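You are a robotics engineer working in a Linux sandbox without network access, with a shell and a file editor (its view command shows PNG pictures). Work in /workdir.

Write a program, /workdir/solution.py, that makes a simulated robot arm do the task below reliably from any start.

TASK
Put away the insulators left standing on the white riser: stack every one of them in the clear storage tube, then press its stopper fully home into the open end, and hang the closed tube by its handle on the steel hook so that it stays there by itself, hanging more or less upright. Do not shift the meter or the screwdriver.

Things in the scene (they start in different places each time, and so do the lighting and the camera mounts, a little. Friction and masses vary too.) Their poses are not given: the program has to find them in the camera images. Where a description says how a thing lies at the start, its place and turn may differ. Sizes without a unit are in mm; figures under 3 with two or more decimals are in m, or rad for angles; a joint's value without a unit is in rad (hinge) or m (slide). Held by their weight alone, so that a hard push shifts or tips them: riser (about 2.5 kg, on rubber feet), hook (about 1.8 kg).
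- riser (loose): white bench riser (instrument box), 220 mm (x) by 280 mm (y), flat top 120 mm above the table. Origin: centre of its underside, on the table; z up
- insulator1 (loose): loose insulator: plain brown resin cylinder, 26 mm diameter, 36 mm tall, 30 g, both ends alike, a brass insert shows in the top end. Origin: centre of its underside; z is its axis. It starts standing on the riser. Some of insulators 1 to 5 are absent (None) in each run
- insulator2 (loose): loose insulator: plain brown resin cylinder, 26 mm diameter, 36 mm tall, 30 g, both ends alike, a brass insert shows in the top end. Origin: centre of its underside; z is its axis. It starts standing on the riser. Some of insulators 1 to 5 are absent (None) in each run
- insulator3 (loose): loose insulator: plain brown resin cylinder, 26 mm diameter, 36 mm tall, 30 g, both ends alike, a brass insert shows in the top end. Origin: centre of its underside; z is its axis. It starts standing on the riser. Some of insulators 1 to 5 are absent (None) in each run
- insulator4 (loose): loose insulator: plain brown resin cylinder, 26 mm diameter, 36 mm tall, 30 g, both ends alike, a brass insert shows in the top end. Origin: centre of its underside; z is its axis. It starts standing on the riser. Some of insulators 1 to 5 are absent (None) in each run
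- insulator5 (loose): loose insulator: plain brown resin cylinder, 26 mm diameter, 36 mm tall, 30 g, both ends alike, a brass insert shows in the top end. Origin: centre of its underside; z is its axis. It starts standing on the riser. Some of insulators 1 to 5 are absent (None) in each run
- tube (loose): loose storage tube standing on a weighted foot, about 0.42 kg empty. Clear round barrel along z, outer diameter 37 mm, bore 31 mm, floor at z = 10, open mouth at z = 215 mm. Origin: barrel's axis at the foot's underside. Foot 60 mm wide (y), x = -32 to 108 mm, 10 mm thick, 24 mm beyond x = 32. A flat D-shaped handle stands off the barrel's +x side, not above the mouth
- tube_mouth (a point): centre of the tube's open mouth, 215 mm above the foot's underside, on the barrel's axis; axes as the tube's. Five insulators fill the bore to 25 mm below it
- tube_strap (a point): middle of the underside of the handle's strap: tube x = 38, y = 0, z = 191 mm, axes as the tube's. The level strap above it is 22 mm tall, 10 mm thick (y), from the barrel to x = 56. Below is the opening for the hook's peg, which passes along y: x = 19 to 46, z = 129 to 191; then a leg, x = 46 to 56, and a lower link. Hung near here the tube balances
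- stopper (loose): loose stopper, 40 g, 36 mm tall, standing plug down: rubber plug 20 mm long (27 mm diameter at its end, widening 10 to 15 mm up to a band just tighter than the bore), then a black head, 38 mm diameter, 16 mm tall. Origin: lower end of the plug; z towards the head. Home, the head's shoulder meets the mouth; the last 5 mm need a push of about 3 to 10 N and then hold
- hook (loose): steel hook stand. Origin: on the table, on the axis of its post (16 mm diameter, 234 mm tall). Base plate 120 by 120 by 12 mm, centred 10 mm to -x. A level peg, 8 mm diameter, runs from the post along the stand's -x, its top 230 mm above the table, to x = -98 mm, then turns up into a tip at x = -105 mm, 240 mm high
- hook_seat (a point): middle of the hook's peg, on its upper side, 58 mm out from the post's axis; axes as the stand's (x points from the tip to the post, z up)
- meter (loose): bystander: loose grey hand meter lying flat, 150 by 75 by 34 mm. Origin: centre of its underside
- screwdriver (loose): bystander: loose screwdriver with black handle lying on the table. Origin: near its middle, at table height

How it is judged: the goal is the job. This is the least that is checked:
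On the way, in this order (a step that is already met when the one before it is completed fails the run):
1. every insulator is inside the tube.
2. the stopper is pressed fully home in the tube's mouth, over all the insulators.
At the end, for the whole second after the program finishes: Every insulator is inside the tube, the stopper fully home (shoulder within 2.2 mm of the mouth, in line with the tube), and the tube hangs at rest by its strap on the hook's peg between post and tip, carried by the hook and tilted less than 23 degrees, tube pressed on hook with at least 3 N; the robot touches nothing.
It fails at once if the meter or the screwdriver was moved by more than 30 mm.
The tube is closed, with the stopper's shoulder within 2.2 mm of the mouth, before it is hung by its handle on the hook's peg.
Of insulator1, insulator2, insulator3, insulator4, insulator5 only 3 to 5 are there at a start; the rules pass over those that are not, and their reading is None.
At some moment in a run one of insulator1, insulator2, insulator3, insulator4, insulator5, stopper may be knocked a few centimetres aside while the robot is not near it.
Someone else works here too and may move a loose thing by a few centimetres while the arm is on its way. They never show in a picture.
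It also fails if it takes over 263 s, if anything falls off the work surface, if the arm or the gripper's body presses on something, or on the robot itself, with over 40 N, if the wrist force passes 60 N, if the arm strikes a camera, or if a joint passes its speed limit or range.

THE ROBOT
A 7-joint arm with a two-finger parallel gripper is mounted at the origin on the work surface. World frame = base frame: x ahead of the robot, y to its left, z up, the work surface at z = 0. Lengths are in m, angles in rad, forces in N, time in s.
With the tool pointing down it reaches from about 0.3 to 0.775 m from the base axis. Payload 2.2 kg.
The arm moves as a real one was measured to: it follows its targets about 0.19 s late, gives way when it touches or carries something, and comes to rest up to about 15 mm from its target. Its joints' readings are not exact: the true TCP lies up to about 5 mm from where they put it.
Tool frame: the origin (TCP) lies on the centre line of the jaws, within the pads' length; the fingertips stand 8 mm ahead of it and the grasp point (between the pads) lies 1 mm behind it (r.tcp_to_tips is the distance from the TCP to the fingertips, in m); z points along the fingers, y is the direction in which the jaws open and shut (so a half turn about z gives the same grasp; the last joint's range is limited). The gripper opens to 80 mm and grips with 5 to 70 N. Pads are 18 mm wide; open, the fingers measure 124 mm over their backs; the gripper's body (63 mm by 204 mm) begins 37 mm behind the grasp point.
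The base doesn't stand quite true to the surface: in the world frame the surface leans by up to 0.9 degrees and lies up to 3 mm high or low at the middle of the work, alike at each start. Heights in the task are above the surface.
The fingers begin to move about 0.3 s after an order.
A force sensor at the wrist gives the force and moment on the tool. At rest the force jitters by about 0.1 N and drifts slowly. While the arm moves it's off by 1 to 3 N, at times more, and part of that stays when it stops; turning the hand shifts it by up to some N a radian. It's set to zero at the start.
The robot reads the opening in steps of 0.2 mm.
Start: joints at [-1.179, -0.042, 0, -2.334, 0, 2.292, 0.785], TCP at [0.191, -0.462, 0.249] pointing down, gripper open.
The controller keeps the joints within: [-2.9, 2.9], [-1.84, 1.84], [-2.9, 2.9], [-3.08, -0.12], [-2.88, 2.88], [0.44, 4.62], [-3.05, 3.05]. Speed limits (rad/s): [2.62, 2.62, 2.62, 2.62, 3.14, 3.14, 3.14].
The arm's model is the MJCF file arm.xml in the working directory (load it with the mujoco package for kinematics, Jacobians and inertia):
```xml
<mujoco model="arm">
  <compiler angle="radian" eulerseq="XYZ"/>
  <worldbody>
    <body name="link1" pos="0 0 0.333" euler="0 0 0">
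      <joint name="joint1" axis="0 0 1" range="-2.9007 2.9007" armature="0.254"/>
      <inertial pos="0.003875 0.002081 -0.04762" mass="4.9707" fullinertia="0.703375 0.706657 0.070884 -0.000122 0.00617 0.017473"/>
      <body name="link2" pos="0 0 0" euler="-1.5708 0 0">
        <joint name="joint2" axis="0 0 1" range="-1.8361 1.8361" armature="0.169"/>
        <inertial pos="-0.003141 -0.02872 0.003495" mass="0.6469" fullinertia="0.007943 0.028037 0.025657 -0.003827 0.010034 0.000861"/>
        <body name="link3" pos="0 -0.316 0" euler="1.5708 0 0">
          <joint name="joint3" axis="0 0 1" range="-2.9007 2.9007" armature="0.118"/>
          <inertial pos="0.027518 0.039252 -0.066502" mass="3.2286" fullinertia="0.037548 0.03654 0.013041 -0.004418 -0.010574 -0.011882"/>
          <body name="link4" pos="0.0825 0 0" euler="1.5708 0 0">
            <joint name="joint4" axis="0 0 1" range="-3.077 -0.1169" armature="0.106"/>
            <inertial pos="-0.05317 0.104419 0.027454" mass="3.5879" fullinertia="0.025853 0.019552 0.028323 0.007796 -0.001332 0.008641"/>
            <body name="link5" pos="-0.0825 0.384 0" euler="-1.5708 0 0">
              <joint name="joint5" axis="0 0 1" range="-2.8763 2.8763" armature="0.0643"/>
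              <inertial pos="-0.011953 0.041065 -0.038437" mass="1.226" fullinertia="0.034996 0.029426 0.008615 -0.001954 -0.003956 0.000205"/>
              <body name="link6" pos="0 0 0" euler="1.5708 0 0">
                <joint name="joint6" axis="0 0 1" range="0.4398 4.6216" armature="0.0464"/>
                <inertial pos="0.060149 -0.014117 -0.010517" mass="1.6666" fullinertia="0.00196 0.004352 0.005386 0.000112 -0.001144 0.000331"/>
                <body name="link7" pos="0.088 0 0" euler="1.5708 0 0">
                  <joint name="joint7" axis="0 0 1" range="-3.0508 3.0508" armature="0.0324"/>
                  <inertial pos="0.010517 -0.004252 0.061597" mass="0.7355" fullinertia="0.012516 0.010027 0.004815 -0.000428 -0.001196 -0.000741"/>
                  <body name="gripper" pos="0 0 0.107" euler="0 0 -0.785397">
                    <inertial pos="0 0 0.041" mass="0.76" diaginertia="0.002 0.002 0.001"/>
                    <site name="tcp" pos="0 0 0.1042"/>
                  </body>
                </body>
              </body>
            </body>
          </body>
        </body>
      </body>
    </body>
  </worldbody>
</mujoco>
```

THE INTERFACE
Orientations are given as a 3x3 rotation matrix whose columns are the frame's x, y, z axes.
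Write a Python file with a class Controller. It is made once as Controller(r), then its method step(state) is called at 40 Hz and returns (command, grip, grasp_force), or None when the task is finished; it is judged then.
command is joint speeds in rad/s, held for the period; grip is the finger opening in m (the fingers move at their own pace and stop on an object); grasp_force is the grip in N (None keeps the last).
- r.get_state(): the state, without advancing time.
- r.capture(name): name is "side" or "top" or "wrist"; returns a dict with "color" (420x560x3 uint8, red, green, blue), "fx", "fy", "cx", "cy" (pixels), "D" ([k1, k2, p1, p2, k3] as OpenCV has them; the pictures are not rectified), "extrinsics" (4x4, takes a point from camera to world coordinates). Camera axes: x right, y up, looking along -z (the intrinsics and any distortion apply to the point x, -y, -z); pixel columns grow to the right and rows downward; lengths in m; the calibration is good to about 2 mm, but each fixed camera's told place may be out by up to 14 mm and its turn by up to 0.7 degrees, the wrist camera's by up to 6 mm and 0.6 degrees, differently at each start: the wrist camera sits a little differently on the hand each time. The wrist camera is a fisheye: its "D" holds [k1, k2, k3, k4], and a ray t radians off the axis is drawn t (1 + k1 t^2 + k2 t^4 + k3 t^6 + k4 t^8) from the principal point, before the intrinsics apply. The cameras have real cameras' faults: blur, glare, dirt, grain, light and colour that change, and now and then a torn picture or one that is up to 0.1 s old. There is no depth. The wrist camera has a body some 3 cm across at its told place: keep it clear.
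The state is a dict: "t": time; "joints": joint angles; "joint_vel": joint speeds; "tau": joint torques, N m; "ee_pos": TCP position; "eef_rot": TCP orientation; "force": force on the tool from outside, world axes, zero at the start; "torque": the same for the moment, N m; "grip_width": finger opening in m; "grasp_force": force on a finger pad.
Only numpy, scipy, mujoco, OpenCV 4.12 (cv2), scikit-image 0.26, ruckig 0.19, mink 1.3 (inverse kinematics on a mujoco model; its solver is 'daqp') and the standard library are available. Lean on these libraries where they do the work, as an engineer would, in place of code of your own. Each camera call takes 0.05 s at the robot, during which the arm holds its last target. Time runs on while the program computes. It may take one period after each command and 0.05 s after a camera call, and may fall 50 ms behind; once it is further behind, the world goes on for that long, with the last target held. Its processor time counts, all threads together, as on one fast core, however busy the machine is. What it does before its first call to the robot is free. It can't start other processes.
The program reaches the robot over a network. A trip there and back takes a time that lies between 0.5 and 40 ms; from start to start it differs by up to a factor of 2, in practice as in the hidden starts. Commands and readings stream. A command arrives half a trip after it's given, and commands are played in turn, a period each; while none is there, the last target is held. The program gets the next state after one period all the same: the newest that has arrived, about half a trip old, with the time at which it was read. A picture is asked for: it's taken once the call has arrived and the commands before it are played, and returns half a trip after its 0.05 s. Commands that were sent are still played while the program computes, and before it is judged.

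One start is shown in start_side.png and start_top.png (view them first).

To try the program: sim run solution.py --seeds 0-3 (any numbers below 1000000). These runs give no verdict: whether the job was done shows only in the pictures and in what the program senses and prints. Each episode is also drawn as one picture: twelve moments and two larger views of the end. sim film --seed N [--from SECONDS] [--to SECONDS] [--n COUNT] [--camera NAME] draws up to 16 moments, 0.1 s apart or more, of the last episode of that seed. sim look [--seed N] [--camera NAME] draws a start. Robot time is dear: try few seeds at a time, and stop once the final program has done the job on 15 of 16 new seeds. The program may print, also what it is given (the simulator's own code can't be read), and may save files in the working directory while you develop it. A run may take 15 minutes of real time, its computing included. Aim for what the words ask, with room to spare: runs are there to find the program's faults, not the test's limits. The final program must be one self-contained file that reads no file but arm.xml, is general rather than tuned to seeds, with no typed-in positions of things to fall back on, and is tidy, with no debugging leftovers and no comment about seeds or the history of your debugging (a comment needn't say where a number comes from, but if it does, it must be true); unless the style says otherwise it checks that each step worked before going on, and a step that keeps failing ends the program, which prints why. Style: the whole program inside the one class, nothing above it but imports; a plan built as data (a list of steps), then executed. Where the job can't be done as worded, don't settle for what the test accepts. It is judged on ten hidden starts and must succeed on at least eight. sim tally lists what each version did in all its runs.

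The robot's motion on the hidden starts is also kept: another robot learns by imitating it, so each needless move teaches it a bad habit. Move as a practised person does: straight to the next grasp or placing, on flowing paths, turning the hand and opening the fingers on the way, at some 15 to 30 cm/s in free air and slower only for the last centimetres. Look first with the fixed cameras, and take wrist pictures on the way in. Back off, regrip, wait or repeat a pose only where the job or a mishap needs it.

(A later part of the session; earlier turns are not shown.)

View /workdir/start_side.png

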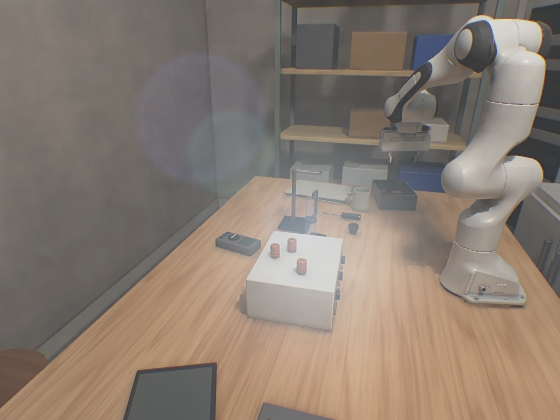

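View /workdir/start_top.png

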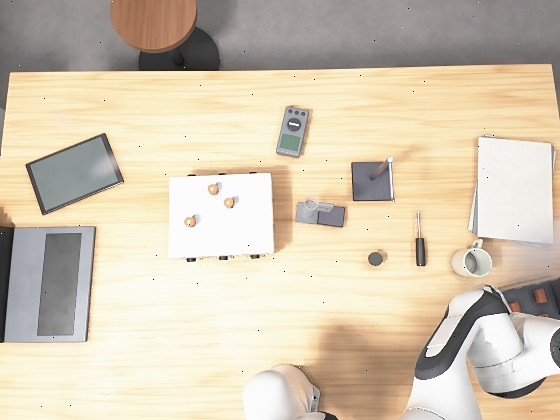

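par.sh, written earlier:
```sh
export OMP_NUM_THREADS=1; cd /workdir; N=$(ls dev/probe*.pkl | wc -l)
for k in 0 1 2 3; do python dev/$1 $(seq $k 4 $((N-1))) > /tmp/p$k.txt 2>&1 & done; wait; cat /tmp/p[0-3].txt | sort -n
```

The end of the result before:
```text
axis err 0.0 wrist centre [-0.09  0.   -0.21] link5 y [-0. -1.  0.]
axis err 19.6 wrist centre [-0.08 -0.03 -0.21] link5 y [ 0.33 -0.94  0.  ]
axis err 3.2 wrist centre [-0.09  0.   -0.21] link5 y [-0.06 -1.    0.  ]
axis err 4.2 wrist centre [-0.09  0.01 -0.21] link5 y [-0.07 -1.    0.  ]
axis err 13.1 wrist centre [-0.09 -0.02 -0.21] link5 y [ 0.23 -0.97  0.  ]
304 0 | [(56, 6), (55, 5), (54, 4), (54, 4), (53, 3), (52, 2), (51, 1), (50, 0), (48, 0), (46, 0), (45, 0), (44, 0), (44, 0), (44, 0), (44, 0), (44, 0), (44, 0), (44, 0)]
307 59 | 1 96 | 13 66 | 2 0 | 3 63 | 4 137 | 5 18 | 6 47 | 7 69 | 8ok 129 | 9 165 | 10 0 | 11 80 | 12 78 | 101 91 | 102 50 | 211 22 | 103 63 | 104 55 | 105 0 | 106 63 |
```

```bash
cd /workdir && cat > /tmp/e.py <<'E'
import sys; sys.path.insert(0,'dev')
import edit
from edit import *
meth('wrist_frames','''
    def wrist_frames(places, pointing):
        """The tool frames turned about z until y is the sixth joint's axis. Lengths are arm.xml's."""
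        ahead = places * [1, 1, 0] / np.hypot(*places.T[:2])[:, None]
        for _ in range(2):
            x, y, z = (places - 0.211 * pointing - 0.088 * ahead).T
            reach, drop = np.hypot(x, y), 0.333 - z
            span = np.hypot(reach, drop)
            slope = np.arctan2(drop, reach) + np.arccos(np.minimum(1, (span ** 2 + 0.0476) / (0.786 * span))) - 0.212
            axis = np.cross(pointing, np.c_[x, y, -np.tan(np.minimum(slope, 1.45)) * reach])
            axis /= np.linalg.norm(axis, axis=1)[:, None]
            ahead = np.cross(axis, pointing)
        return np.stack([ahead, axis, pointing], axis=2)
''')
save()
E
python /tmp/e.py; cd dev; cat >> t19.py <<'E'
print()
for sd in '2 10 105 5'.split():
    d=load(sd); k=[k for k,p in enumerate(d['pics']) if p['held']=='stopper'][0]-2; c,pic=restore(d,k)
    L=[l for l in d['log'] if l['ee_pos'][2]<.12]; low=min(L,key=lambda l:l['ee_pos'][2]); p=low['ee_pos']; F=c.wrist_frames(p[None],np.array([[0,0,-1.]]))[0]
    print(sd,'max lag',np.abs([l['due'][:3]-l['ee_pos'] for l in L]).max(0)*1e3)
    for n in ('tube','hook'):
        pts=c.shapes[n].cloud@c.pose(n)[0].T+c.pose(n)[1]; loc=(pts-p)@F
        ins=np.any([np.all(np.abs(loc-b[:3])<b[3:]+.003,1) for b in c.WRIST],0); print('  ',n,(loc[ins]*1e3).round().tolist())
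E
python t19.py
```

```text
axis err 0.0 wrist centre [-0.09 -0.   -0.21] link5 y [-0. -1.  0.]
axis err 25.9 wrist centre [-0.08 -0.04 -0.21] link5 y [ 0.44 -0.9   0.  ]
axis err 3.7 wrist centre [-0.09  0.01 -0.21] link5 y [-0.07 -1.    0.  ]
axis err 5.8 wrist centre [-0.09  0.01 -0.21] link5 y [-0.1  -0.99  0.  ]
axis err 19.3 wrist centre [-0.08 -0.03 -0.21] link5 y [ 0.33 -0.94  0.  ]
304 0 | [(56, 6), (55, 5), (54, 4), (54, 4), (53, 3), (52, 2), (51, 1), (50, 0), (48, 0), (46, 0), (45, 0), (44, 0), (44, 0), (44, 0), (44, 0), (44, 0), (44, 0), (44, 0)]
307 59 | 1 96 | 13 66 | 2 0 | 3 63 | 4 137 | 5 18 | 6 47 | 7 69 | 8ok 129 | 9 165 | 10 0 | 11 80 | 12 78 | 101 91 | 102 50 | 211 22 | 103 63 | 104 55 | 105 0 | 106 63 | 
2 max lag [1.81 0.6  2.04]
   tube [[-59.0, -130.0, -166.0], [-59.0, -129.0, -178.0], [-64.0, -128.0, -166.0], [-64.0, -128.0, -178.0], [-73.0, -129.0, -166.0], [-73.0, -129.0, -178.0]]
   hook []
10 max lag [1.24 0.97 1.22]
   tube [[-37.0, -124.0, -177.0]]
   hook []
105 max lag [1.56 0.76 1.34]
   tube [[-43.0, -115.0, -178.0], [-46.0, -119.0, -178.0], [-49.0, -127.0, -178.0]]
   hook []
5 max lag [1.52 1.01 1.43]
   tube []
   hook []
```

```bash
cd /workdir/dev && cat > t20.py <<'E'
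from rp import *
d=load(304); c,pic=restore(d,57)
for pose in ([.45,-.25,.03,0,0,1],[.4,0,.03,.25,0,0],[.4,0,.03,-.25,0,0],[.6,.2,.03,-.2,.15,.4],[.35,-.2,.05,0,.25,0],[.55,.2,.15,1.1,.3,1.9]):
    pose=np.array(pose); q=c.joints_for(pose); Rr,p,J=c.kinematics(q); W=c.data.xpos[6].copy(); f=J[3:,4]
    reach,drop=np.hypot(*W[:2]),.333-W[2]; span=np.hypot(reach,drop); a=np.arctan2(drop,reach)+np.arccos((span**2+.0476)/(.786*span))
    F=c.wrist_frames(p[None],Rr[None,:,2])[0]
    print('true slope',np.arcsin(-f[2]).round(3),'geom',a.round(3),'err',np.degrees(np.arccos(min(1,abs(F[:,1]@J[3:,5])))).round(1))
E
python t20.py
```

```text
true slope 1.227 geom 1.015 err 0.0
true slope 1.352 geom 1.141 err 25.9
true slope 1.352 geom 1.141 err 25.9
true slope 0.879 geom 0.669 err 3.7
true slope 1.251 geom 1.04 err 5.8
true slope 0.91 geom 0.699 err 19.3
```

```bash
cd /workdir && cat > /tmp/e.py <<'E'
import sys; sys.path.insert(0,'dev')
import edit
from edit import *
rep('(0.786 * span))) - 0.212','(0.786 * span))) + 0.212')
rep('-np.tan(np.minimum(slope, 1.45)) * reach','-np.tan(np.minimum(slope, 1.55)) * reach')
meth('pick_yaw','''
    def pick_attitude(self, name, grasp):
        """The yaw and tilt that leave room for hand and wrist, with little turning before and after."""
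        kind, start = self.things[name].kind, self.goal()[5]
        p = self.pose(name)[1] + [0, 0, grasp.height]
        points = self.obstacles(name)
        points = points[np.linalg.norm(points[:, :2] - p[:2], axis=1) < 0.24]
        boxes = self.hand_boxes(grasp.opening)
        near = self.clutter - p[:2]
        near = near[(np.linalg.norm(near, axis=1) > 0.03) & (p[2] < self.RISER_TOP)]

        def askew(yaw, other):
            return abs((yaw - self.yaw_of(other) + np.pi / 2) % np.pi - np.pi / 2)

        def turning(yaw, tilt):
            if kind == "lying insulator":
                return abs(yaw - start) + 15 * askew(yaw, name) + 100 * (askew(yaw, name) > 0.45)
            onward = askew(yaw, "tube") if kind == "stopper" else abs(self.drop_yaw(yaw) - yaw)
            return abs(yaw - start) + onward + 6 * abs(tilt)

        def hindrance(yaw, tilt):
            pose = np.r_[p, tilt * np.sin(yaw), -tilt * np.cos(yaw), yaw]
            if tilt and self.joints_for(pose)[5] > np.pi - 0.2:     # hand in line with the forearm: singular
                return np.inf
            room = self.clearance(pose + np.outer(np.arange(0, 0.2, 0.03), [0, 0, 1, 0, 0, 0]), boxes, points)
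            x, y = np.abs(near @ [[np.cos(yaw), -np.sin(yaw)], [np.sin(yaw), np.cos(yaw)]]).T
            over_clutter = 1.5 * np.any((x < 0.025) & (y < 0.06)) + 0.7 * np.any((x < 0.04) & (y < 0.12))
            return over_clutter + 100 * max(0, 0.025 - room) + 1000 * max(0, 0.01 - room)

        tilts = (0.0, 0.12, -0.12, 0.24, -0.24) if kind == "stopper" else (0.0,)
        attitudes = itertools.product(self.yaws_in_range(start + np.arange(-36, 37) * 0.15, name), tilts)
        least = np.inf
        for cost, attitude in sorted((turning(*attitude), attitude) for attitude in attitudes):
            if cost < least and (cost := cost + hindrance(*attitude)) < least:
                least, best = cost, attitude
            yield from self.breathe()
        return best
''')
rep('''        yaw = yield from self.pick_yaw(name, grasp)
''','''        yaw, tilt = yield from self.pick_attitude(name, grasp)
''')
rep('''[0, 0, grasp.height + height], yaw, behind)''','''[0, 0, grasp.height + height], yaw, behind, tilt)''')
rep('''        self.held, self.held_turn = kind, np.diag([1.0, -1, -1])
''','''        self.held, self.held_tilt = kind, tilt
        self.held_turn = self.rotation([0, -tilt, 0]) @ np.diag([1.0, -1, -1])
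''')
rep('''        self.held_turn = np.eye(3)          # its axes in the tool frame
''','''        self.held_turn = np.eye(3)          # its axes in the tool frame
        self.held_tilt = 0.0                # tilt of the hand at which it is upright
''')
rep('''yaw, self.x[self.HELD])

    def yaws_in_range''','''yaw, self.x[self.HELD], self.held_tilt)

    def yaws_in_range''')
rep('''            if np.linalg.norm(push) > limit and (self.state["ee_pos"] - due[:3]) @ push > 0.0022 * np.linalg.norm(push):
''','''            off = self.state["ee_pos"] - due[:3]
            felt = np.linalg.norm(push) > limit and off @ push > 0.0022 * np.linalg.norm(push)
            if felt or np.linalg.norm(off) > 0.018:     # the sensor does not feel what touches the arm
''')
rep('''        command /= max(1.0, np.abs(command).max() / 2.0)
''','''        command[6] = np.clip(command[6], -2.4, 2.4)
        command /= max(1.0, np.abs(command[:6]).max() / 2.0)
''')
rep('''                starts.append((found.R, found.p))
''','''                starts.append((found.R, found.p))
            elif thing.kind == "tube" and self.settled(name):       # faint, but nothing near fits better
                leeway = 0.08
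''')
rep('''        starts = [self.pose(name)]
''','''        starts, leeway = [self.pose(name)], 0.0
''')
rep('''        return match if self.convincing(match, thing.kind) else None
''','''        return match if self.convincing(match, thing.kind, -leeway) else None
''')
save()
E
python /tmp/e.py; cd dev; python t20.py; cat > t21.py <<'E'
from rp import *
rng=np.random.default_rng(0)
def test(c,tag):
    c.strokes=[]; tp=c.pose('tube')[1]; c.held=None; c.origin=np.r_[tp+[0,0,.227],0,0,c.drop_yaw(0.)] if not hasattr(c,'_y') else np.r_[tp+[0,0,.227],0,0,c._y]
    for n in c.insulators(): del c.things[n]
    g=c.GRASPS['stopper']; c.grip=g.opening; t=time.process_time(); yaw,tilt=drain(c.pick_attitude('stopper',g)); t1=time.process_time()-t
    po=c.hand_over('stopper',[0,0,g.height],yaw,tilt=tilt); col=po+np.outer(np.arange(0,.2,.01),[0,0,1,0,0,0]); room=c.clearance(col,c.hand_boxes(g.opening),c.obstacles('stopper'))
    y0=c.origin[5]; t=time.process_time(); e=drain(c.swing_to(po+[0,0,.026,0,0,0])); t2=time.process_time()-t
    path=c.origin+c.travel(c.strokes,np.arange(c.now,e,.03)); pr=c.clearance(path[8:],c.hand_boxes(g.opening),c.obstacles('stopper')); q=c.joints_for(po)
    return f'{tag} turn {yaw-y0:5.2f} tilt {tilt:5.2f} room {room*1e3:3.0f} path {pr*1e3:3.0f} q5,6 {q[4:6]} cpu {t1:.2f} {t2:.2f}',tilt,min(room,pr)
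for i in map(int,sys.argv[1:]):
    st,d=pickle.load(open(f'dev/probe{i}.pkl','rb')); c=Controller(R(st,d)); drain(c.survey()); c.origin[5]=0
    s,tl,r=test(c,f'{i}')
    if tl or r<.02: print(s)
    ix=c.things['stopper'].index[:2]; b=c.x[ix].copy()
    for j in range(2):
        a=rng.uniform(0,6.28); c.x[ix]=b+.08*np.array([np.cos(a),np.sin(a)])
        if np.linalg.norm(c.obstacles('stopper')[:,:2]-c.x[ix],axis=1).min()<.02: continue
        s,tl,r=test(c,f'{i} knocked')
        if r<.008: print(s)
E
bash par.sh t21.py
```

```text
true slope 1.227 geom 1.015 err 0.0
true slope 1.352 geom 1.141 err 6.4
true slope 1.352 geom 1.141 err 6.4
true slope 0.879 geom 0.669 err 0.1
true slope 1.251 geom 1.04 err 0.5
true slope 0.91 geom 0.699 err 1.8
0 turn -1.05 tilt  0.12 room  23 path  23 q5,6 [-0.   2.9] cpu 0.16 0.82
2 knocked turn -1.05 tilt  0.00 room   0 path   0 q5,6 [0.01 2.82] cpu 0.71 0.21
2 turn -1.50 tilt  0.24 room  38 path  21 q5,6 [-0.72  2.95] cpu 0.41 0.05
7 turn  0.00 tilt  0.12 room  21 path  21 q5,6 [0.29 2.87] cpu 0.26 0.66
10 turn -2.40 tilt  0.12 room  19 path  21 q5,6 [-0.46  2.88] cpu 0.71 0.07
12 turn -0.45 tilt  0.00 room  60 path  17 q5,6 [0.06 2.94] cpu 0.00 0.01
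16 knocked turn  1.05 tilt  0.00 room   0 path   0 q5,6 [0.01 2.71] cpu 0.57 0.76
18 turn  0.90 tilt -0.24 room   9 path   9 q5,6 [-0.71  2.92] cpu 0.77 0.51
19 turn  1.05 tilt  0.00 room  10 path  10 q5,6 [0.02 2.69] cpu 0.54 0.33
20 knocked turn -1.35 tilt  0.00 room   0 path   0 q5,6 [0.01 2.77] cpu 0.72 0.31
20 turn  0.75 tilt -0.12 room  25 path  20 q5,6 [-0.35  2.81] cpu 0.16 0.61
22 knocked turn -0.90 tilt  0.00 room   0 path   0 q5,6 [0.01 2.78] cpu 0.77 0.33
22 turn -0.30 tilt  0.00 room   9 path  14 q5,6 [0.01 2.9 ] cpu 0.78 0.80
23 turn  1.50 tilt -0.24 room  24 path  24 q5,6 [-0.91  2.85] cpu 0.59 0.77
24 knocked turn -1.20 tilt  0.00 room   7 path   7 q5,6 [0.01 2.74] cpu 0.58 0.58
24 turn  1.05 tilt  0.24 room  11 path  11 q5,6 [0.69 2.75] cpu 0.57 0.71
25 knocked turn  1.50 tilt -0.24 room   5 path   5 q5,6 [-0.46  2.65] cpu 0.72 0.23
27 knocked turn  1.05 tilt  0.24 room   7 path   8 q5,6 [0.6 2.7] cpu 0.80 0.86
27 turn -1.35 tilt  0.12 room  26 path  22 q5,6 [-0.45  2.94] cpu 0.33 0.07
28 turn  0.15 tilt  0.24 room   2 path   2 q5,6 [0.48 2.59] cpu 0.87 0.75
32 knocked turn -1.05 tilt  0.00 room   0 path   0 q5,6 [-0.01  2.81] cpu 0.51 0.53
33 knocked turn  0.75 tilt  0.00 room   0 path   0 q5,6 [0.01 2.76] cpu 0.52 0.52
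33 turn -1.65 tilt -0.24 room  24 path  20 q5,6 [0.86 2.84] cpu 0.35 0.53
34 knocked turn -0.90 tilt  0.00 room   0 path   0 q5,6 [-0.01  2.65] cpu 0.74 0.73
34 turn -2.55 tilt -0.24 room   7 path   8 q5,6 [0.68 2.78] cpu 0.69 0.32
37 turn -1.35 tilt -0.12 room  22 path  20 q5,6 [0.18 2.59] cpu 0.20 0.01
40 knocked turn -2.40 tilt -0.24 room   7 path   7 q5,6 [0.84 2.83] cpu 0.63 0.81
42 turn -0.60 tilt  0.12 room  16 path  15 q5,6 [0.01 2.96] cpu 0.25 0.36
43 knocked turn -0.75 tilt  0.00 room   0 path   0 q5,6 [0.   2.69] cpu 0.64 0.18
43 turn -0.75 tilt  0.00 room   0 path   0 q5,6 [0.01 2.75] cpu 0.59 0.25
45 turn -2.55 tilt -0.12 room  20 path  19 q5,6 [0.65 2.94] cpu 0.68 0.77
```

```bash
cd /workdir && cat > /tmp/e.py <<'E'
import sys; sys.path.insert(0,'dev')
import edit
from edit import *
a=edit.s.index('    # Boxes (centre, half size) around the sixth'); b=edit.s.index("\n    # The filter's state")
edit.s=edit.s[:a]+'''
    # The wrist's housings, which jut out to the arm's left: boxes (centre, half size) with a thick skin.
    WRIST = np.array([(-92, -39, -221, 14, 51, 20), (-44, -2, -221, 50, 6, 20), (-125, -39, -290, 20, 51, 30)]) / 1000
    WRIST_SKIN = 0.042
'''+edit.s[b:]
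rep('def least(frames, boxes, points):','def least(frames, boxes, points, scales):')
rep('enumerate((sideways, sideways, 1.0))','enumerate(scales)')
rep('''        return np.minimum(least(tools, boxes, points), least(wrists, self.WRIST, tall))
''','''        wrist = least(wrists, self.WRIST, tall, (1.0, 1.0, 1.0)) - self.WRIST_SKIN
        return np.clip(wrist, 0.0, least(tools, boxes, points, (sideways, sideways, 1.0)))
''')
rep('(0.0, 0.12, -0.12, 0.24, -0.24)','(0.0, 0.16, -0.16, 0.32, -0.32)')
save()
E
python /tmp/e.py; cd dev; python t19.py | sed -n 6,7p; cat > t22.py <<'E'
from rp import *
L=[]
for i in map(int,sys.argv[1:]):
    st,d=pickle.load(open(f'dev/probe{i}.pkl','rb')); c=Controller(R(st,d)); drain(c.survey()); tp=c.pose('tube')[1]; c.origin=np.r_[tp+[0,0,.227],0,0,c.drop_yaw(0.)]
    g=c.GRASPS['stopper']; yaw,tilt=drain(c.pick_attitude('stopper',g)); po=c.hand_over('stopper',[0,0,g.height],yaw,tilt=tilt); col=po+np.outer(np.arange(0,.2,.01),[0,0,1,0,0,0])
    s=''
    for n in ('tube','hook','riser'):
        pts=c.shapes[n].cloud@c.pose(n)[0].T+c.pose(n)[1]; w=c.clearance(col,np.array([[0,0,1,0,0,0.]]),pts); sk=c.WRIST_SKIN; c.WRIST_SKIN=-1
        s+=f' {n} wrist {w*1e3:.0f} boxes {[round(c.clearance(col,b[None],pts)*1e3) for b in c.hand_boxes(g.opening)[:4]]}'; c.WRIST_SKIN=sk
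    print(i,round(yaw,2),tilt,s)
    im=overlay(c,c.photo('top'),2)[160:620,300:900].copy(); cv2.putText(im,str(i),(5,20),0,.7,(255,255,255),2); L.append(im)
sheet(L)
E
bash par.sh t21.py | awk '$0 !~ /knocked/ || 1'; python t22.py 18 19 22 28 34 43
```

View /workdir/dev/T.png

```text
304 0 | [(56, 11), (55, 10), (54, 9), (54, 8), (53, 8), (52, 7), (51, 6), (50, 5), (48, 3), (46, 1), (45, 0), (44, 0), (44, 0), (44, 0), (44, 0), (44, 0), (44, 0), (44, 0)]
307 76 | 1 61 | 13 80 | 2 3 | 3 43 | 4 111 | 5 37 | 6 61 | 7 33 | 8ok 142 | 9 162 | 10 16 | 11 93 | 12 91 | 101 71 | 102 48 | 211 34 | 103 73 | 104 62 | 105 7 | 106 75 | 
0 turn -0.90 tilt  0.00 room  13 path  13 q5,6 [0.01 2.71] cpu 0.10 0.31
2 turn -1.35 tilt  0.16 room  35 path  21 q5,6 [-0.33  2.94] cpu 0.17 0.06
7 turn  0.15 tilt  0.00 room  14 path  14 q5,6 [0.02 2.74] cpu 0.11 0.53
10 turn -0.15 tilt  0.00 room  15 path  21 q5,6 [0.04 2.94] cpu 0.03 0.19
12 turn -0.45 tilt  0.00 room  60 path  17 q5,6 [0.06 2.94] cpu 0.00 0.01
16 knocked turn  3.00 tilt -0.32 room   6 path  10 q5,6 [-0.98  2.91] cpu 0.57 0.25
18 turn  0.60 tilt -0.32 room  12 path  12 q5,6 [-0.89  2.8 ] cpu 0.57 0.45
19 turn  1.05 tilt  0.00 room  10 path  10 q5,6 [0.02 2.69] cpu 0.28 0.18
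20 knocked turn -1.20 tilt  0.32 room   5 path   8 q5,6 [-1.11  2.92] cpu 0.56 0.50
20 turn -1.05 tilt  0.00 room  24 path  17 q5,6 [0.01 2.89] cpu 0.03 0.40
22 knocked turn -0.90 tilt  0.00 room   0 path   0 q5,6 [0.01 2.78] cpu 0.66 0.23
22 turn -0.30 tilt  0.00 room  12 path  14 q5,6 [0.01 2.9 ] cpu 0.25 0.52
23 turn  1.50 tilt -0.16 room  19 path  19 q5,6 [-0.72  2.91] cpu 0.36 0.57
24 knocked turn -1.20 tilt  0.00 room   5 path   7 q5,6 [0.01 2.74] cpu 0.65 0.55
24 turn  1.05 tilt  0.32 room  12 path  12 q5,6 [0.8  2.68] cpu 0.59 0.64
27 turn  0.00 tilt  0.00 room  13 path  24 q5,6 [0.02 2.86] cpu 0.03 0.03
28 turn  0.00 tilt  0.32 room   9 path  10 q5,6 [0.65 2.59] cpu 0.56 0.60
32 knocked turn -1.05 tilt  0.00 room   0 path   0 q5,6 [-0.01  2.81] cpu 0.53 0.67
33 knocked turn  0.75 tilt  0.00 room   0 path   0 q5,6 [0.01 2.76] cpu 0.82 0.34
33 turn -1.65 tilt -0.16 room  15 path  15 q5,6 [0.64 2.88] cpu 0.60 0.77
34 knocked turn -0.90 tilt  0.00 room   0 path   0 q5,6 [-0.01  2.65] cpu 0.69 0.71
34 turn -2.55 tilt -0.32 room  14 path  13 q5,6 [0.85 2.74] cpu 0.59 0.33
37 turn  1.50 tilt  0.16 room  44 path  20 q5,6 [0.29 2.59] cpu 0.18 0.02
42 turn  0.90 tilt  0.32 room  12 path  11 q5,6 [0.66 2.62] cpu 0.67 0.31
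43 knocked turn -0.60 tilt -0.32 room   1 path   2 q5,6 [-0.28  2.3 ] cpu 0.79 0.29
43 turn -0.75 tilt  0.00 room   0 path   0 q5,6 [0.01 2.75] cpu 0.69 0.28
45 turn -2.55 tilt -0.16 room  22 path  22 q5,6 [0.79 2.92] cpu 0.62 0.73
18 1.65 -0.32  tube wrist 20 boxes [68, 19, 12, 106] hook wrist 99 boxes [63, 66, 126, 42] riser wrist 181 boxes [272, 247, 223, 335]
19 1.65 0.0  tube wrist 24 boxes [21, 24, 11, 48] hook wrist 21 boxes [29, 10, 104, 29] riser wrist 129 boxes [189, 183, 146, 223]
22 0.35 0.0  tube wrist 12 boxes [17, 20, 14, 77] hook wrist 50 boxes [41, 28, 30, 66] riser wrist 130 boxes [128, 159, 167, 245]
28 1.1 0.32  tube wrist 10 boxes [48, 52, 9, 61] hook wrist 81 boxes [76, 61, 173, 111] riser wrist 140 boxes [123, 155, 128, 194]
34 -2.35 -0.32  tube wrist 125 boxes [190, 197, 267, 186] hook wrist 29 boxes [14, 17, 98, 63] riser wrist 283 boxes [303, 334, 408, 340]
43 0.3 0.0  tube wrist 0 boxes [16, 69, 113, 128] hook wrist 0 boxes [0, 0, 22, 0] riser wrist 114 boxes [137, 188, 224, 269]
```

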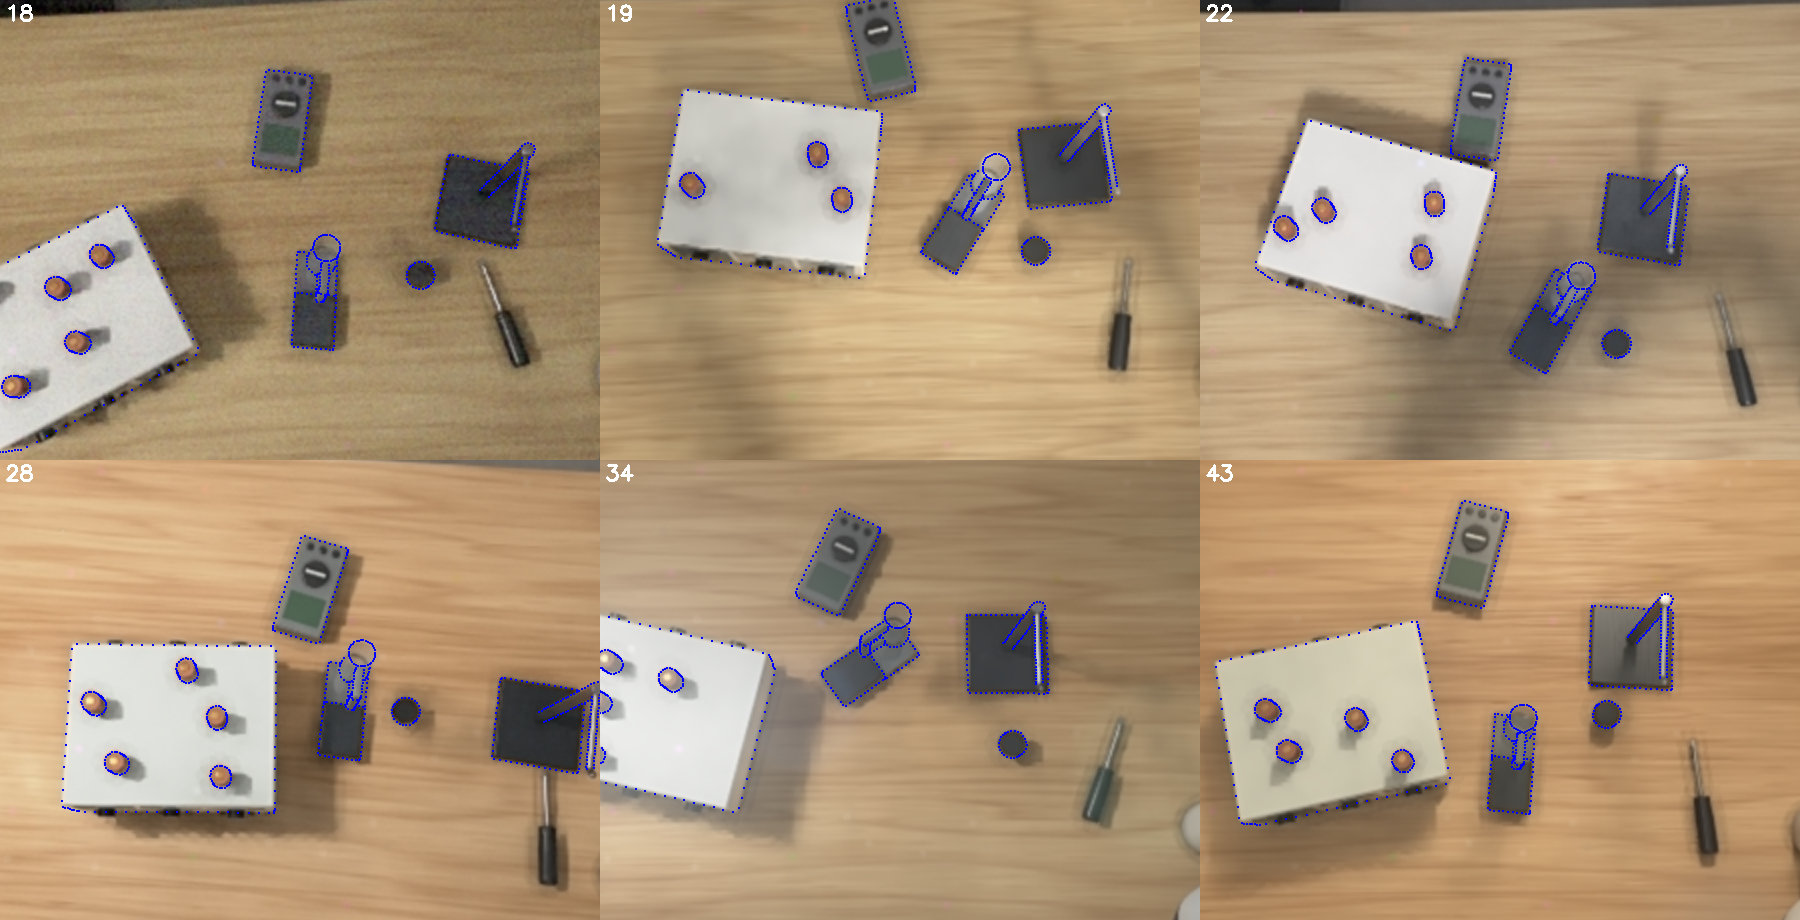

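```bash
cd /workdir && wc -l solution.py && sed -n 1,620p solution.py
```

```bash
cd /workdir && sed -n 620,1200p solution.py
```

```bash
cd /workdir && sed -n 1200,1800p solution.py
```

```text
1708 solution.py
import itertools
import time
from collections import Counter, deque
from types import SimpleNamespace

import cv2
import mujoco
import numpy as np
from scipy.spatial.transform import Rotation


class Controller:
    """Fills the tube with the insulators, closes it and hangs it on the hook.

    Seeing: outlines of solid models are matched to edges in the pictures. One Kalman filter holds
    the things' places together with the errors of the cameras, joint readings and table plane.
    Moving: the hand's path is a sum of overlapping smooth strokes, in the coordinates
    (x, y, z, lean about x, lean about y, yaw), followed by a servo that offsets lag and friction.
    Doing: the plan is a list of steps. Each is a generator that yields once per control period
    and returns None if it worked, or else what went wrong.
    """

    # The things. Lengths are in m.
    RISER_TOP = 0.120
    PLUG = 0.020
    MOUTH = 0.215
    STRAP = np.array([0.038, 0.0, 0.191])
    OPENING_X = 0.0325              # middle of the handle's opening
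    SEAT = np.array([-0.058, 0.0, 0.230])
    TIP_X = -0.105
    INSULATORS = (3, 5)             # fewest and most at a start
    BALANCE = (0.040, 0.037)        # tube x at which it hangs upright with that many
    TUBE_WEIGHT = 5.6               # N, filled and closed
    SWING_RATE = 7.4                # rad/s, on the peg
    AT_REST = 0.007                 # rad of swing that count as none

    # The plainest face of each thing from above: its size, middle along x, height, and the number
    # of ways round in which it looks the same.
    FACES = {
        "riser": SimpleNamespace(size=(0.22, 0.28), middle=0.0, height=0.12, ways=1),
        "hook": SimpleNamespace(size=(0.12, 0.12), middle=-0.01, height=0.012, ways=4),
        "meter": SimpleNamespace(size=(0.15, 0.075), middle=0.0, height=0.025, ways=1),
        "tube": SimpleNamespace(size=(0.14, 0.06), middle=0.038, height=0.018, ways=2),
        "stopper": SimpleNamespace(size=(0.038, 0.038), middle=0.0, height=0.03, ways=1),
    }

    # Mixes of the logarithms of red, green and blue in which things stand out but shadows do not.
    GREY_ON_WOOD = (-1.0, 0.0, 0.9)
    WHITE_ON_WOOD = (-0.7, 0.0, 1.0)
    RED_ON_WHITE = (1.0, -0.8, -0.2)
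    RED_ON_WOOD = (1.0, -1.6, 0.6)

    # Grasps: height of the TCP above the thing's origin, opening on the way in, width held, grip.
    GRASPS = {
        "insulator": SimpleNamespace(height=0.029, opening=0.046, width=0.026, force=20.0),
        "lying insulator": SimpleNamespace(height=0.013, opening=0.056, width=0.026, force=30.0),
        "stopper": SimpleNamespace(height=0.032, opening=0.056, width=0.038, force=50.0),
        "closed tube": SimpleNamespace(height=0.204, opening=0.050, width=0.010, force=60.0),
    }
    PIECES = ("insulator", "lying insulator", "stopper")
    ROUND = ("insulator", "stopper")
    GATE = 0.014                    # gap at which the last picture before a grasp or entry is taken
    TIPPING = 1.2                   # tilt of the hand at which a lying insulator settles on its end
    SPEED = 0.27
    TURN_SPEED = 1.4
    TRIES = 4

    # The arm's response, fitted to logged motion: delay, joint and flange impedance, friction.
    DT = 0.025
    DELAY = 0.11
    FINGER_DELAY = 0.3
    JOINT_STIFFNESS = np.diag([40.0, 30, 50, 25, 35, 25, 10])
    JOINT_DAMPING = np.diag([4.5, 6.3, 5, 5.4, 3, 2.4, 1.2])
    FLANGE_STIFFNESS = np.repeat([400.0, 15.0], 3)
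    FLANGE_DAMPING = np.repeat([37.0, 2.0], 3)
    FRICTION = np.array([0.87, 1.15, 0.76, 0.75, 0.83, 0.76, 0.32])
    SAG = 1.9                       # N of the hand's weight that the arm leaves uncarried
    USED = [0, 1, 3, 4, 5, 6]       # joint 3 stays put, which fixes the elbow

    # The wrist's housings, which jut out to the arm's left: boxes (centre, half size) with a thick skin.
    WRIST = np.array([(-92, -39, -221, 14, 51, 20), (-44, -2, -221, 50, 6, 20), (-125, -39, -290, 20, 51, 30)]) / 1000
    WRIST_SKIN = 0.042

    # The filter's state. Each thing adds (x, y, yaw, height above the table).
    MOUNT = np.arange(0, 6)         # wrist camera on the hand: shift, turn
    TOP = np.arange(6, 12)          # top camera: shift, turn
    JOINTS = np.arange(12, 19)      # true minus read joint angles
    PLANE = np.arange(19, 22)       # table: height, slope along x, slope along y
    SWELL = np.arange(22, 23)       # pixels by which outlines look too large
    HELD = np.arange(23, 26)        # origin of the held piece in the tool frame
    SHAKE = np.arange(26, 33)       # one picture's own pose error, and its age
    CELL = 0.005                    # grid on which the top picture is searched
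    MIDDLE = 0.55                   # x at which the table's height is counted

    # ------------------------------------------------------------------ plan and execution

    def __init__(self, r):
        cv2.setNumThreads(1)
        self.r = r
        self.model = mujoco.MjModel.from_xml_path("arm.xml")
        self.data = mujoco.MjData(self.model)
        self.shapes = self.make_shapes()
        self.x = np.zeros(33)
        self.P = np.diag(np.r_[[0.003] * 3, [0.005] * 3, [0.008] * 3, [0.006] * 3,
                               [0.003] * 4, [0.012] * 3, 0.003, 0.012, 0.012, 0.3, [0.001] * 10] ** 2)
        self.things = {}
        self.numbers = itertools.count(1)
        self.expected = self.stacked = 0    # insulators that there must be, and put in so far
        self.held = None                    # kind of the thing between the fingers
        self.held_turn = np.eye(3)          # its axes in the tool frame
        self.held_tilt = 0.0                # tilt of the hand at which it is upright
        self.hung = None                    # pose in which the tube was let go
        self.mount = None                   # the wrist camera's told pose in the tool frame
        self.clutter = np.zeros((0, 2))

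        self.state = r.get_state()
        self.history = deque([self.state], maxlen=12)
        heading = self.state["eef_rot"][:, 0]
        self.origin = np.r_[self.state["ee_pos"], 0, 0, np.arctan2(heading[1], heading[0])]
        self.strokes = []
        self.q_path = self.state["joints"].copy()
        self.q_sent = self.state["joints"].copy()
        self.friction = np.zeros(7)
        self.trim = np.zeros(7)
        self.lift = self.lift_goal = 0.0    # upward force added to the hand, N
        self.touching = False               # in contact: height errors are left alone
        self.lead = 0.0
        self.grip, self.grip_force = 0.08, 20.0
        self.tick = time.process_time()

        self.plan = [(self.survey,)]
        self.job = self.execute()

    def make_plan(self):
        return self.filling_steps() + [
            (self.check_riser,),
            (self.pick, "stopper"),
            (self.press_stopper,),
            (self.take_tube,),
            (self.hang_tube,),
            (self.check_hanging,),
        ]

    def filling_steps(self):
        """Steps for each known insulator: first those that a knock would most easily send overboard."""
        R, p = self.pose("riser")

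        def urgency(name):
            margin = np.array(self.FACES["riser"].size) / 2 - np.abs((self.pose(name)[1] - p) @ R)[:2]
            return self.things[name].kind == "lying insulator", margin.min()

        steps = []
        for name in sorted(self.insulators(), key=urgency):
            if self.things[name].kind == "lying insulator":
                steps += [(self.pick, name), (self.stand_up, name)]
            steps += [(self.pick, name), (self.drop_in, name)]
        return steps

    def execute(self):
        """Runs the plan. A step that fails is tried again, after any steps it has put before it."""
        failures = Counter()
        while self.plan:
            step = self.plan.pop(0)
            action, *args = step
            label, rest = " ".join([action.__name__, *args]), len(self.plan)
            try:
                problem = yield from action(*args)
            except RuntimeError as beyond_repair:
                problem, failures[label] = str(beyond_repair), self.TRIES
            if problem is None:
                continue
            failures[label] += 1
            if failures[label] >= self.TRIES:
                print(f"Giving up at '{label}': {problem}.")
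                self.brake()
                yield from self.until(self.end_time())
                return
            print(f"{self.now:.1f} s, '{label}': {problem}; trying again.")
            self.plan.insert(len(self.plan) - rest, step)
        print(f"Done after {self.now:.1f} s: {self.stacked} insulators in the closed tube, which hangs on the hook.")

    def step(self, state):
        self.tick = time.process_time()
        self.state = state
        self.history.append(state)
        if next(self.job, "finished") == "finished":
            return None
        return self.servo(), self.grip, self.grip_force

    @property
    def now(self):
        return self.state["t"]

    def until(self, t):
        while self.now < t:
            yield

    def breathe(self):
        """Lets a command go out when this period's computing time is used up."""
        if time.process_time() - self.tick > 0.014:
            yield

    # ------------------------------------------------------------------ steps

    def survey(self):
        """Finds everything with the top camera, and the wrist camera's place from the pads."""
        self.things.clear()
        top = self.photo("top")
        for name in self.FACES:
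            if not self.find(top, name) and name != "meter":
                return f"cannot find the {name}"
        self.find_insulators(top)
        self.find_clutter(top)
        self.expected = np.clip(len(self.insulators()), *self.INSULATORS)
        if not self.see_pads((yield from self.snap()), search=True):
            return "the wrist camera does not show the fingers"
        self.plan += self.make_plan()

    def pick(self, name):
        """Takes an insulator or the stopper from above."""
        if name not in self.things:
            return None
        kind = self.things[name].kind
        grasp = self.GRASPS[kind]
        rise = self.shapes[kind].cloud[:, 2].max() - grasp.height + self.r.tcp_to_tips + self.GATE
        behind = [-0.008 * (kind == "lying insulator"), 0, 0]      # leaves its future foot sticking out
        yaw, tilt = yield from self.pick_attitude(name, grasp)
        self.grip = grasp.opening

        def target(height=0.0):
            return self.hand_over(name, [0, 0, grasp.height + height], yaw, behind, tilt)

        problem = yield from self.approach(name, lambda: target(rise), 0.004, onward=rise)
        if problem:
            return problem
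        down = self.stroke_to(target(), 0.07)
        if (yield from self.guard(down + self.DELAY - self.FINGER_DELAY, 5.0)):
            yield from self.back_off(rise + 0.02)
            return "the fingers met something on the way down"
        if not (yield from self.close_fingers(grasp)):
            yield from self.back_off(rise + 0.02)
            return "the fingers did not close on it"

        picture = yield from self.snap()
        R, p = self.hand()
        x, _, z = (self.pose(name)[1] - p) @ R
        self.reset(self.HELD, [x, 0, z], [0.0012, 0.0002, 0.001])
        self.held, self.held_tilt = kind, tilt
        self.held_turn = self.rotation([0, -tilt, 0]) @ np.diag([1.0, -1, -1])
        del self.things[name]
        self.see_pads(picture)
        self.see_held(picture)
        if kind == "insulator" and not self.insulators():
            self.find_insulators(picture)

    def drop_in(self, name):
        """Lowers the held insulator into the mouth as far as the fingers allow and lets go."""
        if self.held != "insulator":
            return None
        yaw = self.drop_yaw(self.goal()[5])
        problem = yield from self.approach("tube", lambda: self.piece_over_mouth(self.GATE, yaw), 0.002)
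        if not self.still_held():
            print(f"{self.now:.1f} s: {name} has slipped from the fingers.")
            return None
        depth = self.x[self.HELD][2] - self.r.tcp_to_tips - 0.004
        problem = problem or (yield from self.enter_mouth(depth, yaw))
        if problem:
            return problem
        self.grip = self.GRASPS["insulator"].opening
        yield from self.watch_pieces()
        yield from self.open_fingers(self.grip)
        self.stacked += 1
        self.loosen("tube", 0.001)
        yield from self.look(["tube", "hook", "stopper"])

    def stand_up(self, name):
        """Sets the lying insulator in the fingers down on its end, on the riser."""
        if self.held != "lying insulator":
            return None
        yaw, spot = self.tipping_place()
        foot = self.x[self.HELD] + [-0.018, 0, -0.013]

        def over(height, point=(0, 0, 0), tilt=0.0):
            return self.hand_over("riser", spot + [0, 0, height + 0.013 * np.cos(self.TIPPING)], yaw, point, tilt)

        yield from self.until((yield from self.swing_to(over(0.07))) - 0.2)
        yield from self.until(self.stroke_to(over(0.02, foot, self.TIPPING), 0.1))
        yield from self.guard(self.stroke_to(over(0.0, foot, self.TIPPING), 0.04), 2.5)
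        yield from self.open_fingers(0.05)
        yield from self.until(self.now + 0.3)
        yield from self.until(self.stroke([0, 0, 0.05, 0, 0, 0], 0.15) - 0.15)
        yield from self.until(self.stroke_to(over(0.1), 0.1))
        R, p = self.pose("riser")
        self.add_thing(name, "insulator", *(p + R @ spot)[:2], 0.0, self.RISER_TOP)
        yield from self.look([name], name)

    def check_riser(self):
        """Makes sure that no insulator is still out; any that is goes into the plan."""
        if not self.insulators():
            top = self.photo("top")
            yield from self.see(top, ["riser"], "riser")
            self.find_insulators(top)
        if self.stacked + len(self.insulators()) < self.expected:
            yield from self.hunt()
        if self.insulators():
            self.plan[:0] = self.filling_steps()
            return "an insulator is still out"
        if self.stacked < self.expected:
            return "an insulator is lost"

    def press_stopper(self):
        """Enters the plug and pushes it home, the jaws already turned to suit the handle."""
        yaw = self.square_yaw(self.yaw_of("tube"), "tube")
        self.loosen("tube", 0.0005)
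        problem = yield from self.approach("tube", lambda: self.piece_over_mouth(self.GATE, yaw), 0.0015)
        if not self.still_held():
            yield from self.find_stopper()
            self.plan.insert(0, (self.pick, "stopper"))
            return "the stopper has slipped from the fingers"
        unloaded = self.force()
        problem = problem or (yield from self.enter_mouth(self.PLUG, yaw))
        if problem:
            return problem

        yield from self.until(self.end_time() - 0.1)
< truncated lines 327-328 >
...   for push in (20.0, 30.0, 38.0):
            self.lift_goal = -push
            deadline, firm = self.now + 1.5, 0
            while firm < 5 and self.now < deadline:
                resting = abs(self.twist()[2]) < 0.002
                firm = firm + 1 if resting and (self.force() - unloaded)[2] > 0.75 * push else 0
                yield
            proud = self.gap() + self.PLUG
            if firm >= 5 and proud < 0.002:
                break
        self.lift_goal = 0.0
        if firm < 5 or proud > 0.003:
            raise RuntimeError(f"the stopper stays {proud * 1000:.1f} mm proud under {push:.0f} N")
        yield from self.open_fingers(self.GRASPS["closed tube"].opening)
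        self.touching = False
        self.things["tube"].kind = "closed tube"

    def take_tube(self):
        """Slides the open fingers from the stopper to the strap and grips it."""
        grasp = self.GRASPS["closed tube"]
        yaw = self.square_yaw(self.yaw_of("tube"), "tube", facing=False)
        target = self.hand_over("tube", [self.STRAP[0], 0, grasp.height], yaw)
        across = self.stroke_to(np.r_[target[:2], self.goal()[2], target[3:]], 0.12)
        down = self.stroke_to(target, 0.08, across - 0.3)
        bumped = yield from self.guard(down + self.DELAY - self.FINGER_DELAY - 0.1, 7.0)
        if bumped or not (yield from self.close_fingers(grasp)):
            yield from self.back_off(0.05)
            self.loosen("tube", 0.005)
            yield from self.look(["tube"], "tube")
            return "the fingers did not close on the strap"
        (R, p), (R_tube, p_tube) = self.hand(), self.pose("tube")
        side = np.sign(R[:, 0] @ R_tube[:, 0])
        x, _, z = (p_tube - p) @ R
        self.reset(self.HELD, [x, 0, z], [0.001] * 3)
        self.held, self.held_turn = "closed tube", np.diag([side, -side, -1.0])
        del self.things["tube"]

    def hang_tube(self):
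        """Threads the handle over the tip, sets the strap down on the peg and lets go."""
        self.lift_goal = self.TUBE_WEIGHT
        yaw = self.square_yaw(self.yaw_of("hook") + np.pi / 2, "hook", facing=False)
        entry, clear = self.TIP_X - 0.045, 0.028

        def target(along, height, contact=self.OPENING_X):
            """Hand pose with the strap's underside, at tube x = contact, over the peg's line."""
            point = self.held_turn @ [contact, 0, self.STRAP[2]] + self.x[self.HELD]
            square = yaw + (self.yaw_of("hook") - yaw) % np.pi - np.pi / 2
            return self.hand_over("hook", [along, 0, self.SEAT[2] + height], square, point)

        def withdraw(reason):
            yield from self.until(self.stroke_to(target(entry - 0.01, clear), 0.1))
            self.loosen("hook", 0.005)
            self.things["hook"].votes[:] = 0.0
            return reason

        problem = yield from self.approach("hook", lambda: target(entry, clear), 0.005, lane=self.pose("hook")[0][:, 0])
        if not self.still_held():
            raise RuntimeError("the tube has slipped from the fingers")
        if problem:
            return problem
        along = self.stroke_to(target(self.SEAT[0], clear), 0.12)
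        if (yield from self.guard(along - 0.3, 3.5)):
            return (yield from withdraw("the handle met the hook"))

        carrying = self.force(8)
        balance = np.interp(self.stacked, self.INSULATORS, self.BALANCE)
        down = self.stroke_to(target(self.SEAT[0], 0.0, balance), 0.05)
        yield from self.until(down - 0.1)
        self.touching = True
        borne, sunk = 0, 0.0
        while borne < 4 and sunk < 0.007 and self.now < down + 2.0:
            self.lift_goal = -1.0 if self.now < down + 0.5 else -4.0
            borne = borne + 1 if (self.force() - carrying)[2] > 0.6 * self.TUBE_WEIGHT else 0
            yield
            sunk = self.goal()[2] - self.state["ee_pos"][2]
        if borne < 4 or abs(sunk) > 0.007:
            self.touching, self.lift_goal = False, self.TUBE_WEIGHT
            yield from self.until(self.stroke([0, 0, clear, 0, 0, 0], 0.08))
            return (yield from withdraw("the peg does not take the tube's weight"))

        self.hung = self.held_pose(*self.hand())
        self.lift_goal = 0.0
        yield from self.open_fingers(0.034)
        self.touching = False
        self.stroke([0, 0, 0.06, 0, 0, 0], 0.15)

    def check_hanging(self):
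        """Sees that the tube has stayed upright on the peg, and waits if its foot still sways."""
        yield from self.until(self.end_time() + self.DELAY)
        picture = yield from self.snap()
        R, p = self.hung
        solids = self.solids(picture)
        tube = self.align(picture, self.shapes["closed tube"], R, p, [0.003] * 3 + [0.08] * 3,
                          solids, p + R @ self.STRAP)
        if not self.convincing(tube, "tube", -0.1) or tube.R[2, 2] < np.cos(0.25):
            return "the tube is not seen hanging upright"
        solids += self.placed("closed tube", tube.R, tube.p)[2:]
        leans, deadline = deque(maxlen=10), self.now + 12.0
        while self.now < deadline:
            foot = self.align(picture, self.shapes["tube base"], tube.R, tube.p, [1e-4] * 3 + [0.05] * 3,
                              solids, tube.p + tube.R @ self.STRAP)
            if foot:
                leans.append((self.now, foot.R[:, 2] @ R[:, 0]))
            if len(leans) == leans.maxlen and self.amplitude(*np.transpose(leans)) < self.AT_REST:
                return None
            picture = yield from self.snap()
        return "the tube still swings"

    # ------------------------------------------------------------------ parts of steps

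    def approach(self, name, target, tolerance, onward=0.0, lane=None):
        """Swings to target(), correcting it from wrist pictures of the named thing on the way.

        Returns as the hand is arriving, so that the next stroke flows on from this one.
        onward is how far the hand will then go straight down, which must stay clear too.
        """
        end = yield from self.swing_to(target(), lane)
        planned = {n: self.pose(n)[1] for n in self.things}
        early = list(np.arange(end - 0.7, self.now + 0.45, -0.75))
        last_looks = unseen = 0
        while last_looks < 6 and unseen < 3:
            unsure = name == "tube" and not self.things[name].pinned
            moment = early.pop() if early else end - (0.05 if unsure else 0.2)
            if (yield from self.guard(moment, 12.0)):
                yield from self.back_off(0.03)
                return "the hand met something on the way"
            near = end - self.now < 0.3
            others = [n for n in self.things if n not in (name, "meter")
                      and (np.linalg.norm((planned[n] - planned[name])[:2]) < 0.11 if near else n in self.FACES)]
            names = sorted([name, *others], key=lambda n: (n != "riser" or name in self.FACES, n != name))
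            seen = yield from self.look(names, name, until=0.0 if near else end - 0.35)
            change = np.linalg.norm((target() - self.goal())[:2])
            shifted = any(np.linalg.norm(self.pose(n)[1] - p) > 0.006 for n, p in planned.items())
            if shifted and not self.still_clear(name, target(), onward):
                self.brake()
                return "the way is no longer clear"
            end = max(end, self.stroke_to(target(), 0.12))
            if near and name in seen and change < tolerance and (name != "tube" or self.things[name].pinned):
                return None
            if near:
                end = max(end, self.now + 0.2)
                last_looks, unseen = last_looks + 1, unseen + (name not in seen)
        if name in seen:
            return f"the {name} does not hold still"
        yield from self.look_again(name)
        return f"the {name} is not where it was"

    def look_again(self, name):
        """Rises for a wider view and searches afresh for a thing."""
        yield from self.back_off(0.07)
        picture = yield from self.snap()
        self.things[name].votes[:] = 0.0
        if name in (yield from self.see(picture, ["riser", name], name)):
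            return
        if name in self.insulators():
            del self.things[name]
            self.find_insulators(picture, fallen=True)
        elif name == "stopper":
            yield from self.find_stopper()

    def find_stopper(self):
        """Searches the whole table for the stopper."""
        yield from self.stand_back()
        self.things.pop("stopper", None)
        if not self.find(self.photo("top"), "stopper"):
            raise RuntimeError("the stopper is not seen standing anywhere")

    def hunt(self):
        """Seeks an insulator that has fallen over or off the riser, if need be along each of its sides."""
        self.find_insulators(self.photo("top"), fallen=True)
        R, p = self.pose("riser")
        sides = [p + R @ side for side in ([0.17, 0, 0], [-0.17, 0, 0], [0, 0.2, 0], [0, -0.2, 0])]
        for spot in sorted(sides, key=lambda side: np.linalg.norm(side - self.goal()[:3])):
            if self.insulators():
                return
            outward = np.arctan2(spot[1], spot[0])
            reach = np.clip(np.linalg.norm(spot[:2]) - self.mount[0, 3], 0.28, 0.72)
            view = np.r_[reach * np.cos(outward), reach * np.sin(outward), 0.19, 0, 0, outward]
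            if self.clearance(view[None], self.hand_boxes(self.grip), self.obstacles()) < 0.02:
                view[2] = 0.28
            yield from self.until((yield from self.swing_to(view)))
            self.find_insulators((yield from self.snap()), fallen=True)

    def watch_pieces(self):
        """Follows the waiting pieces in a top picture, taken while the arm is out of its way."""
        top = yield from self.snap("top")
        seen = yield from self.see(top, ["riser", *self.insulators(), "stopper"])
        for name in set(self.insulators()) - set(seen):
            shape = self.shapes[self.things[name].kind]
            if self.outline(top, shape, *self.pose(name), self.solids(top, name)).share > 0.9:
                known, missing = len(self.things), self.things.pop(name)
                self.find_insulators(top, fallen=True)
                if len(self.things) < known:
                    self.things[name] = missing

    def stand_back(self):
        """Draws the hand in towards the base, out of the top camera's way."""
        target = self.goal()
        target[:3] = np.r_[0.33 * target[:2] / np.linalg.norm(target[:2]), 0.33]
        yield from self.until((yield from self.swing_to(target)) + self.DELAY)

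    def enter_mouth(self, depth, yaw):
        """Starts the held piece down to the given depth. Returns once it is past the rim, unless it missed."""
        down = self.stroke_to(self.piece_over_mouth(-depth, yaw), 0.055)
        bumped = yield from self.guard(down + 0.3, 2.5, lambda: self.gap() < -0.007)
        if not bumped and self.gap() < -0.007:
            aimed_at = self.pose("tube")[1]
            yield from self.look(["tube"], "tube")
            if np.linalg.norm(self.pose("tube")[1] - aimed_at) < 0.012:
                return None
            yield from self.back_off(self.GATE + 0.025)
            return "the piece went down beside the tube"
        self.brake()
        self.feel_rim()
        self.loosen("tube", 0.003)
        self.P[self.HELD, self.HELD] += np.square([0.0015, 0.0002, 0.001])
        yield from self.back_off(self.GATE + 0.01)
        self.see_held((yield from self.snap()))
        return "the piece met the rim"

    def feel_rim(self):
        """Corrects the filter's heights from the held piece standing on the rim."""
        gap = self.gap()
        if abs(gap) < 0.006:
            row = np.zeros(len(self.x))
            row[[self.things["tube"].index[3], self.PLANE[0], self.HELD[2]]] = 1.0
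            row[self.JOINTS] = -self.kinematics(self.state["joints"])[2][2]
            gain = self.P @ row / (row @ self.P @ row + 0.0007 ** 2)
            self.x += gain * gap
            self.P -= np.outer(gain, row @ self.P)

    def still_held(self):
        """Whether the jaws still stand at the held thing's width; if not, it is written off."""
        if abs(self.state["grip_width"] - self.GRASPS[self.held].width) > 0.005:
            self.held = None
        return self.held is not None

    def close_fingers(self, grasp):
        """Closes the jaws. If they do not stop at the grasp's width, opens again and returns False."""
        self.grip, self.grip_force = 0.0, grasp.force
        start = self.now
        while self.now < start + 2.0:
            yield
            widths = [s["grip_width"] for s in list(self.history)[-3:]]
            if np.ptp(widths) < 0.0005 and widths[-1] < grasp.opening - 0.004:
                break
        if abs(self.state["grip_width"] - grasp.width) < 0.003:
            return True
        self.grip = grasp.opening
        yield from self.until(self.now + self.FINGER_DELAY + 0.4)
        return False

    def open_fingers(self, opening):
        """Opens the jaws and returns as soon as they are clear of what they held."""
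        self.grip = opening
        clear, deadline = self.GRASPS[self.held].width + 0.005, self.now + 2.0
        while self.state["grip_width"] < clear:
            if self.now > deadline:
                raise RuntimeError("the fingers do not open")
            yield
        self.held = None

    def guard(self, t, limit, done=lambda: False):
        """Waits until time t or done(). Stops and returns True if the hand is pushed off its path."""
        free = self.force()
        while self.now < t and not done():
            push = self.force(2) - free
            due = self.origin + self.travel(self.strokes, np.array([self.now - self.DELAY]))[0]
            off = self.state["ee_pos"] - due[:3]
            felt = np.linalg.norm(push) > limit and off @ push > 0.0022 * np.linalg.norm(push)
            if felt or np.linalg.norm(off) > 0.018:     # the sensor does not feel what touches the arm
                self.brake()
                return True
            yield
        return False

    def back_off(self, height):
        """Goes straight up from where the hand really is."""
        self.brake()
        rise = self.state["ee_pos"][2] + height - self.goal()[2]
        yield from self.until(self.stroke([0, 0, rise, 0, 0, 0], 0.15) + self.DELAY)

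    def amplitude(self, times, leans):
        """The amplitude of the hanging tube's swing that best explains its leans."""
        waves = np.c_[np.cos(self.SWING_RATE * times), np.sin(self.SWING_RATE * times), np.ones(len(times))]
        return np.linalg.norm(np.linalg.lstsq(waves, leans)[0][:2])

    def force(self, count=4):
        return np.mean([s["force"] for s in list(self.history)[-count:]], axis=0)

    def gap(self):
        """Height of the held piece's lower end above the tube's mouth."""
        R, p = self.pose("tube")
        return (self.held_pose(*self.hand())[1] - p) @ R[:, 2] - self.MOUTH
```

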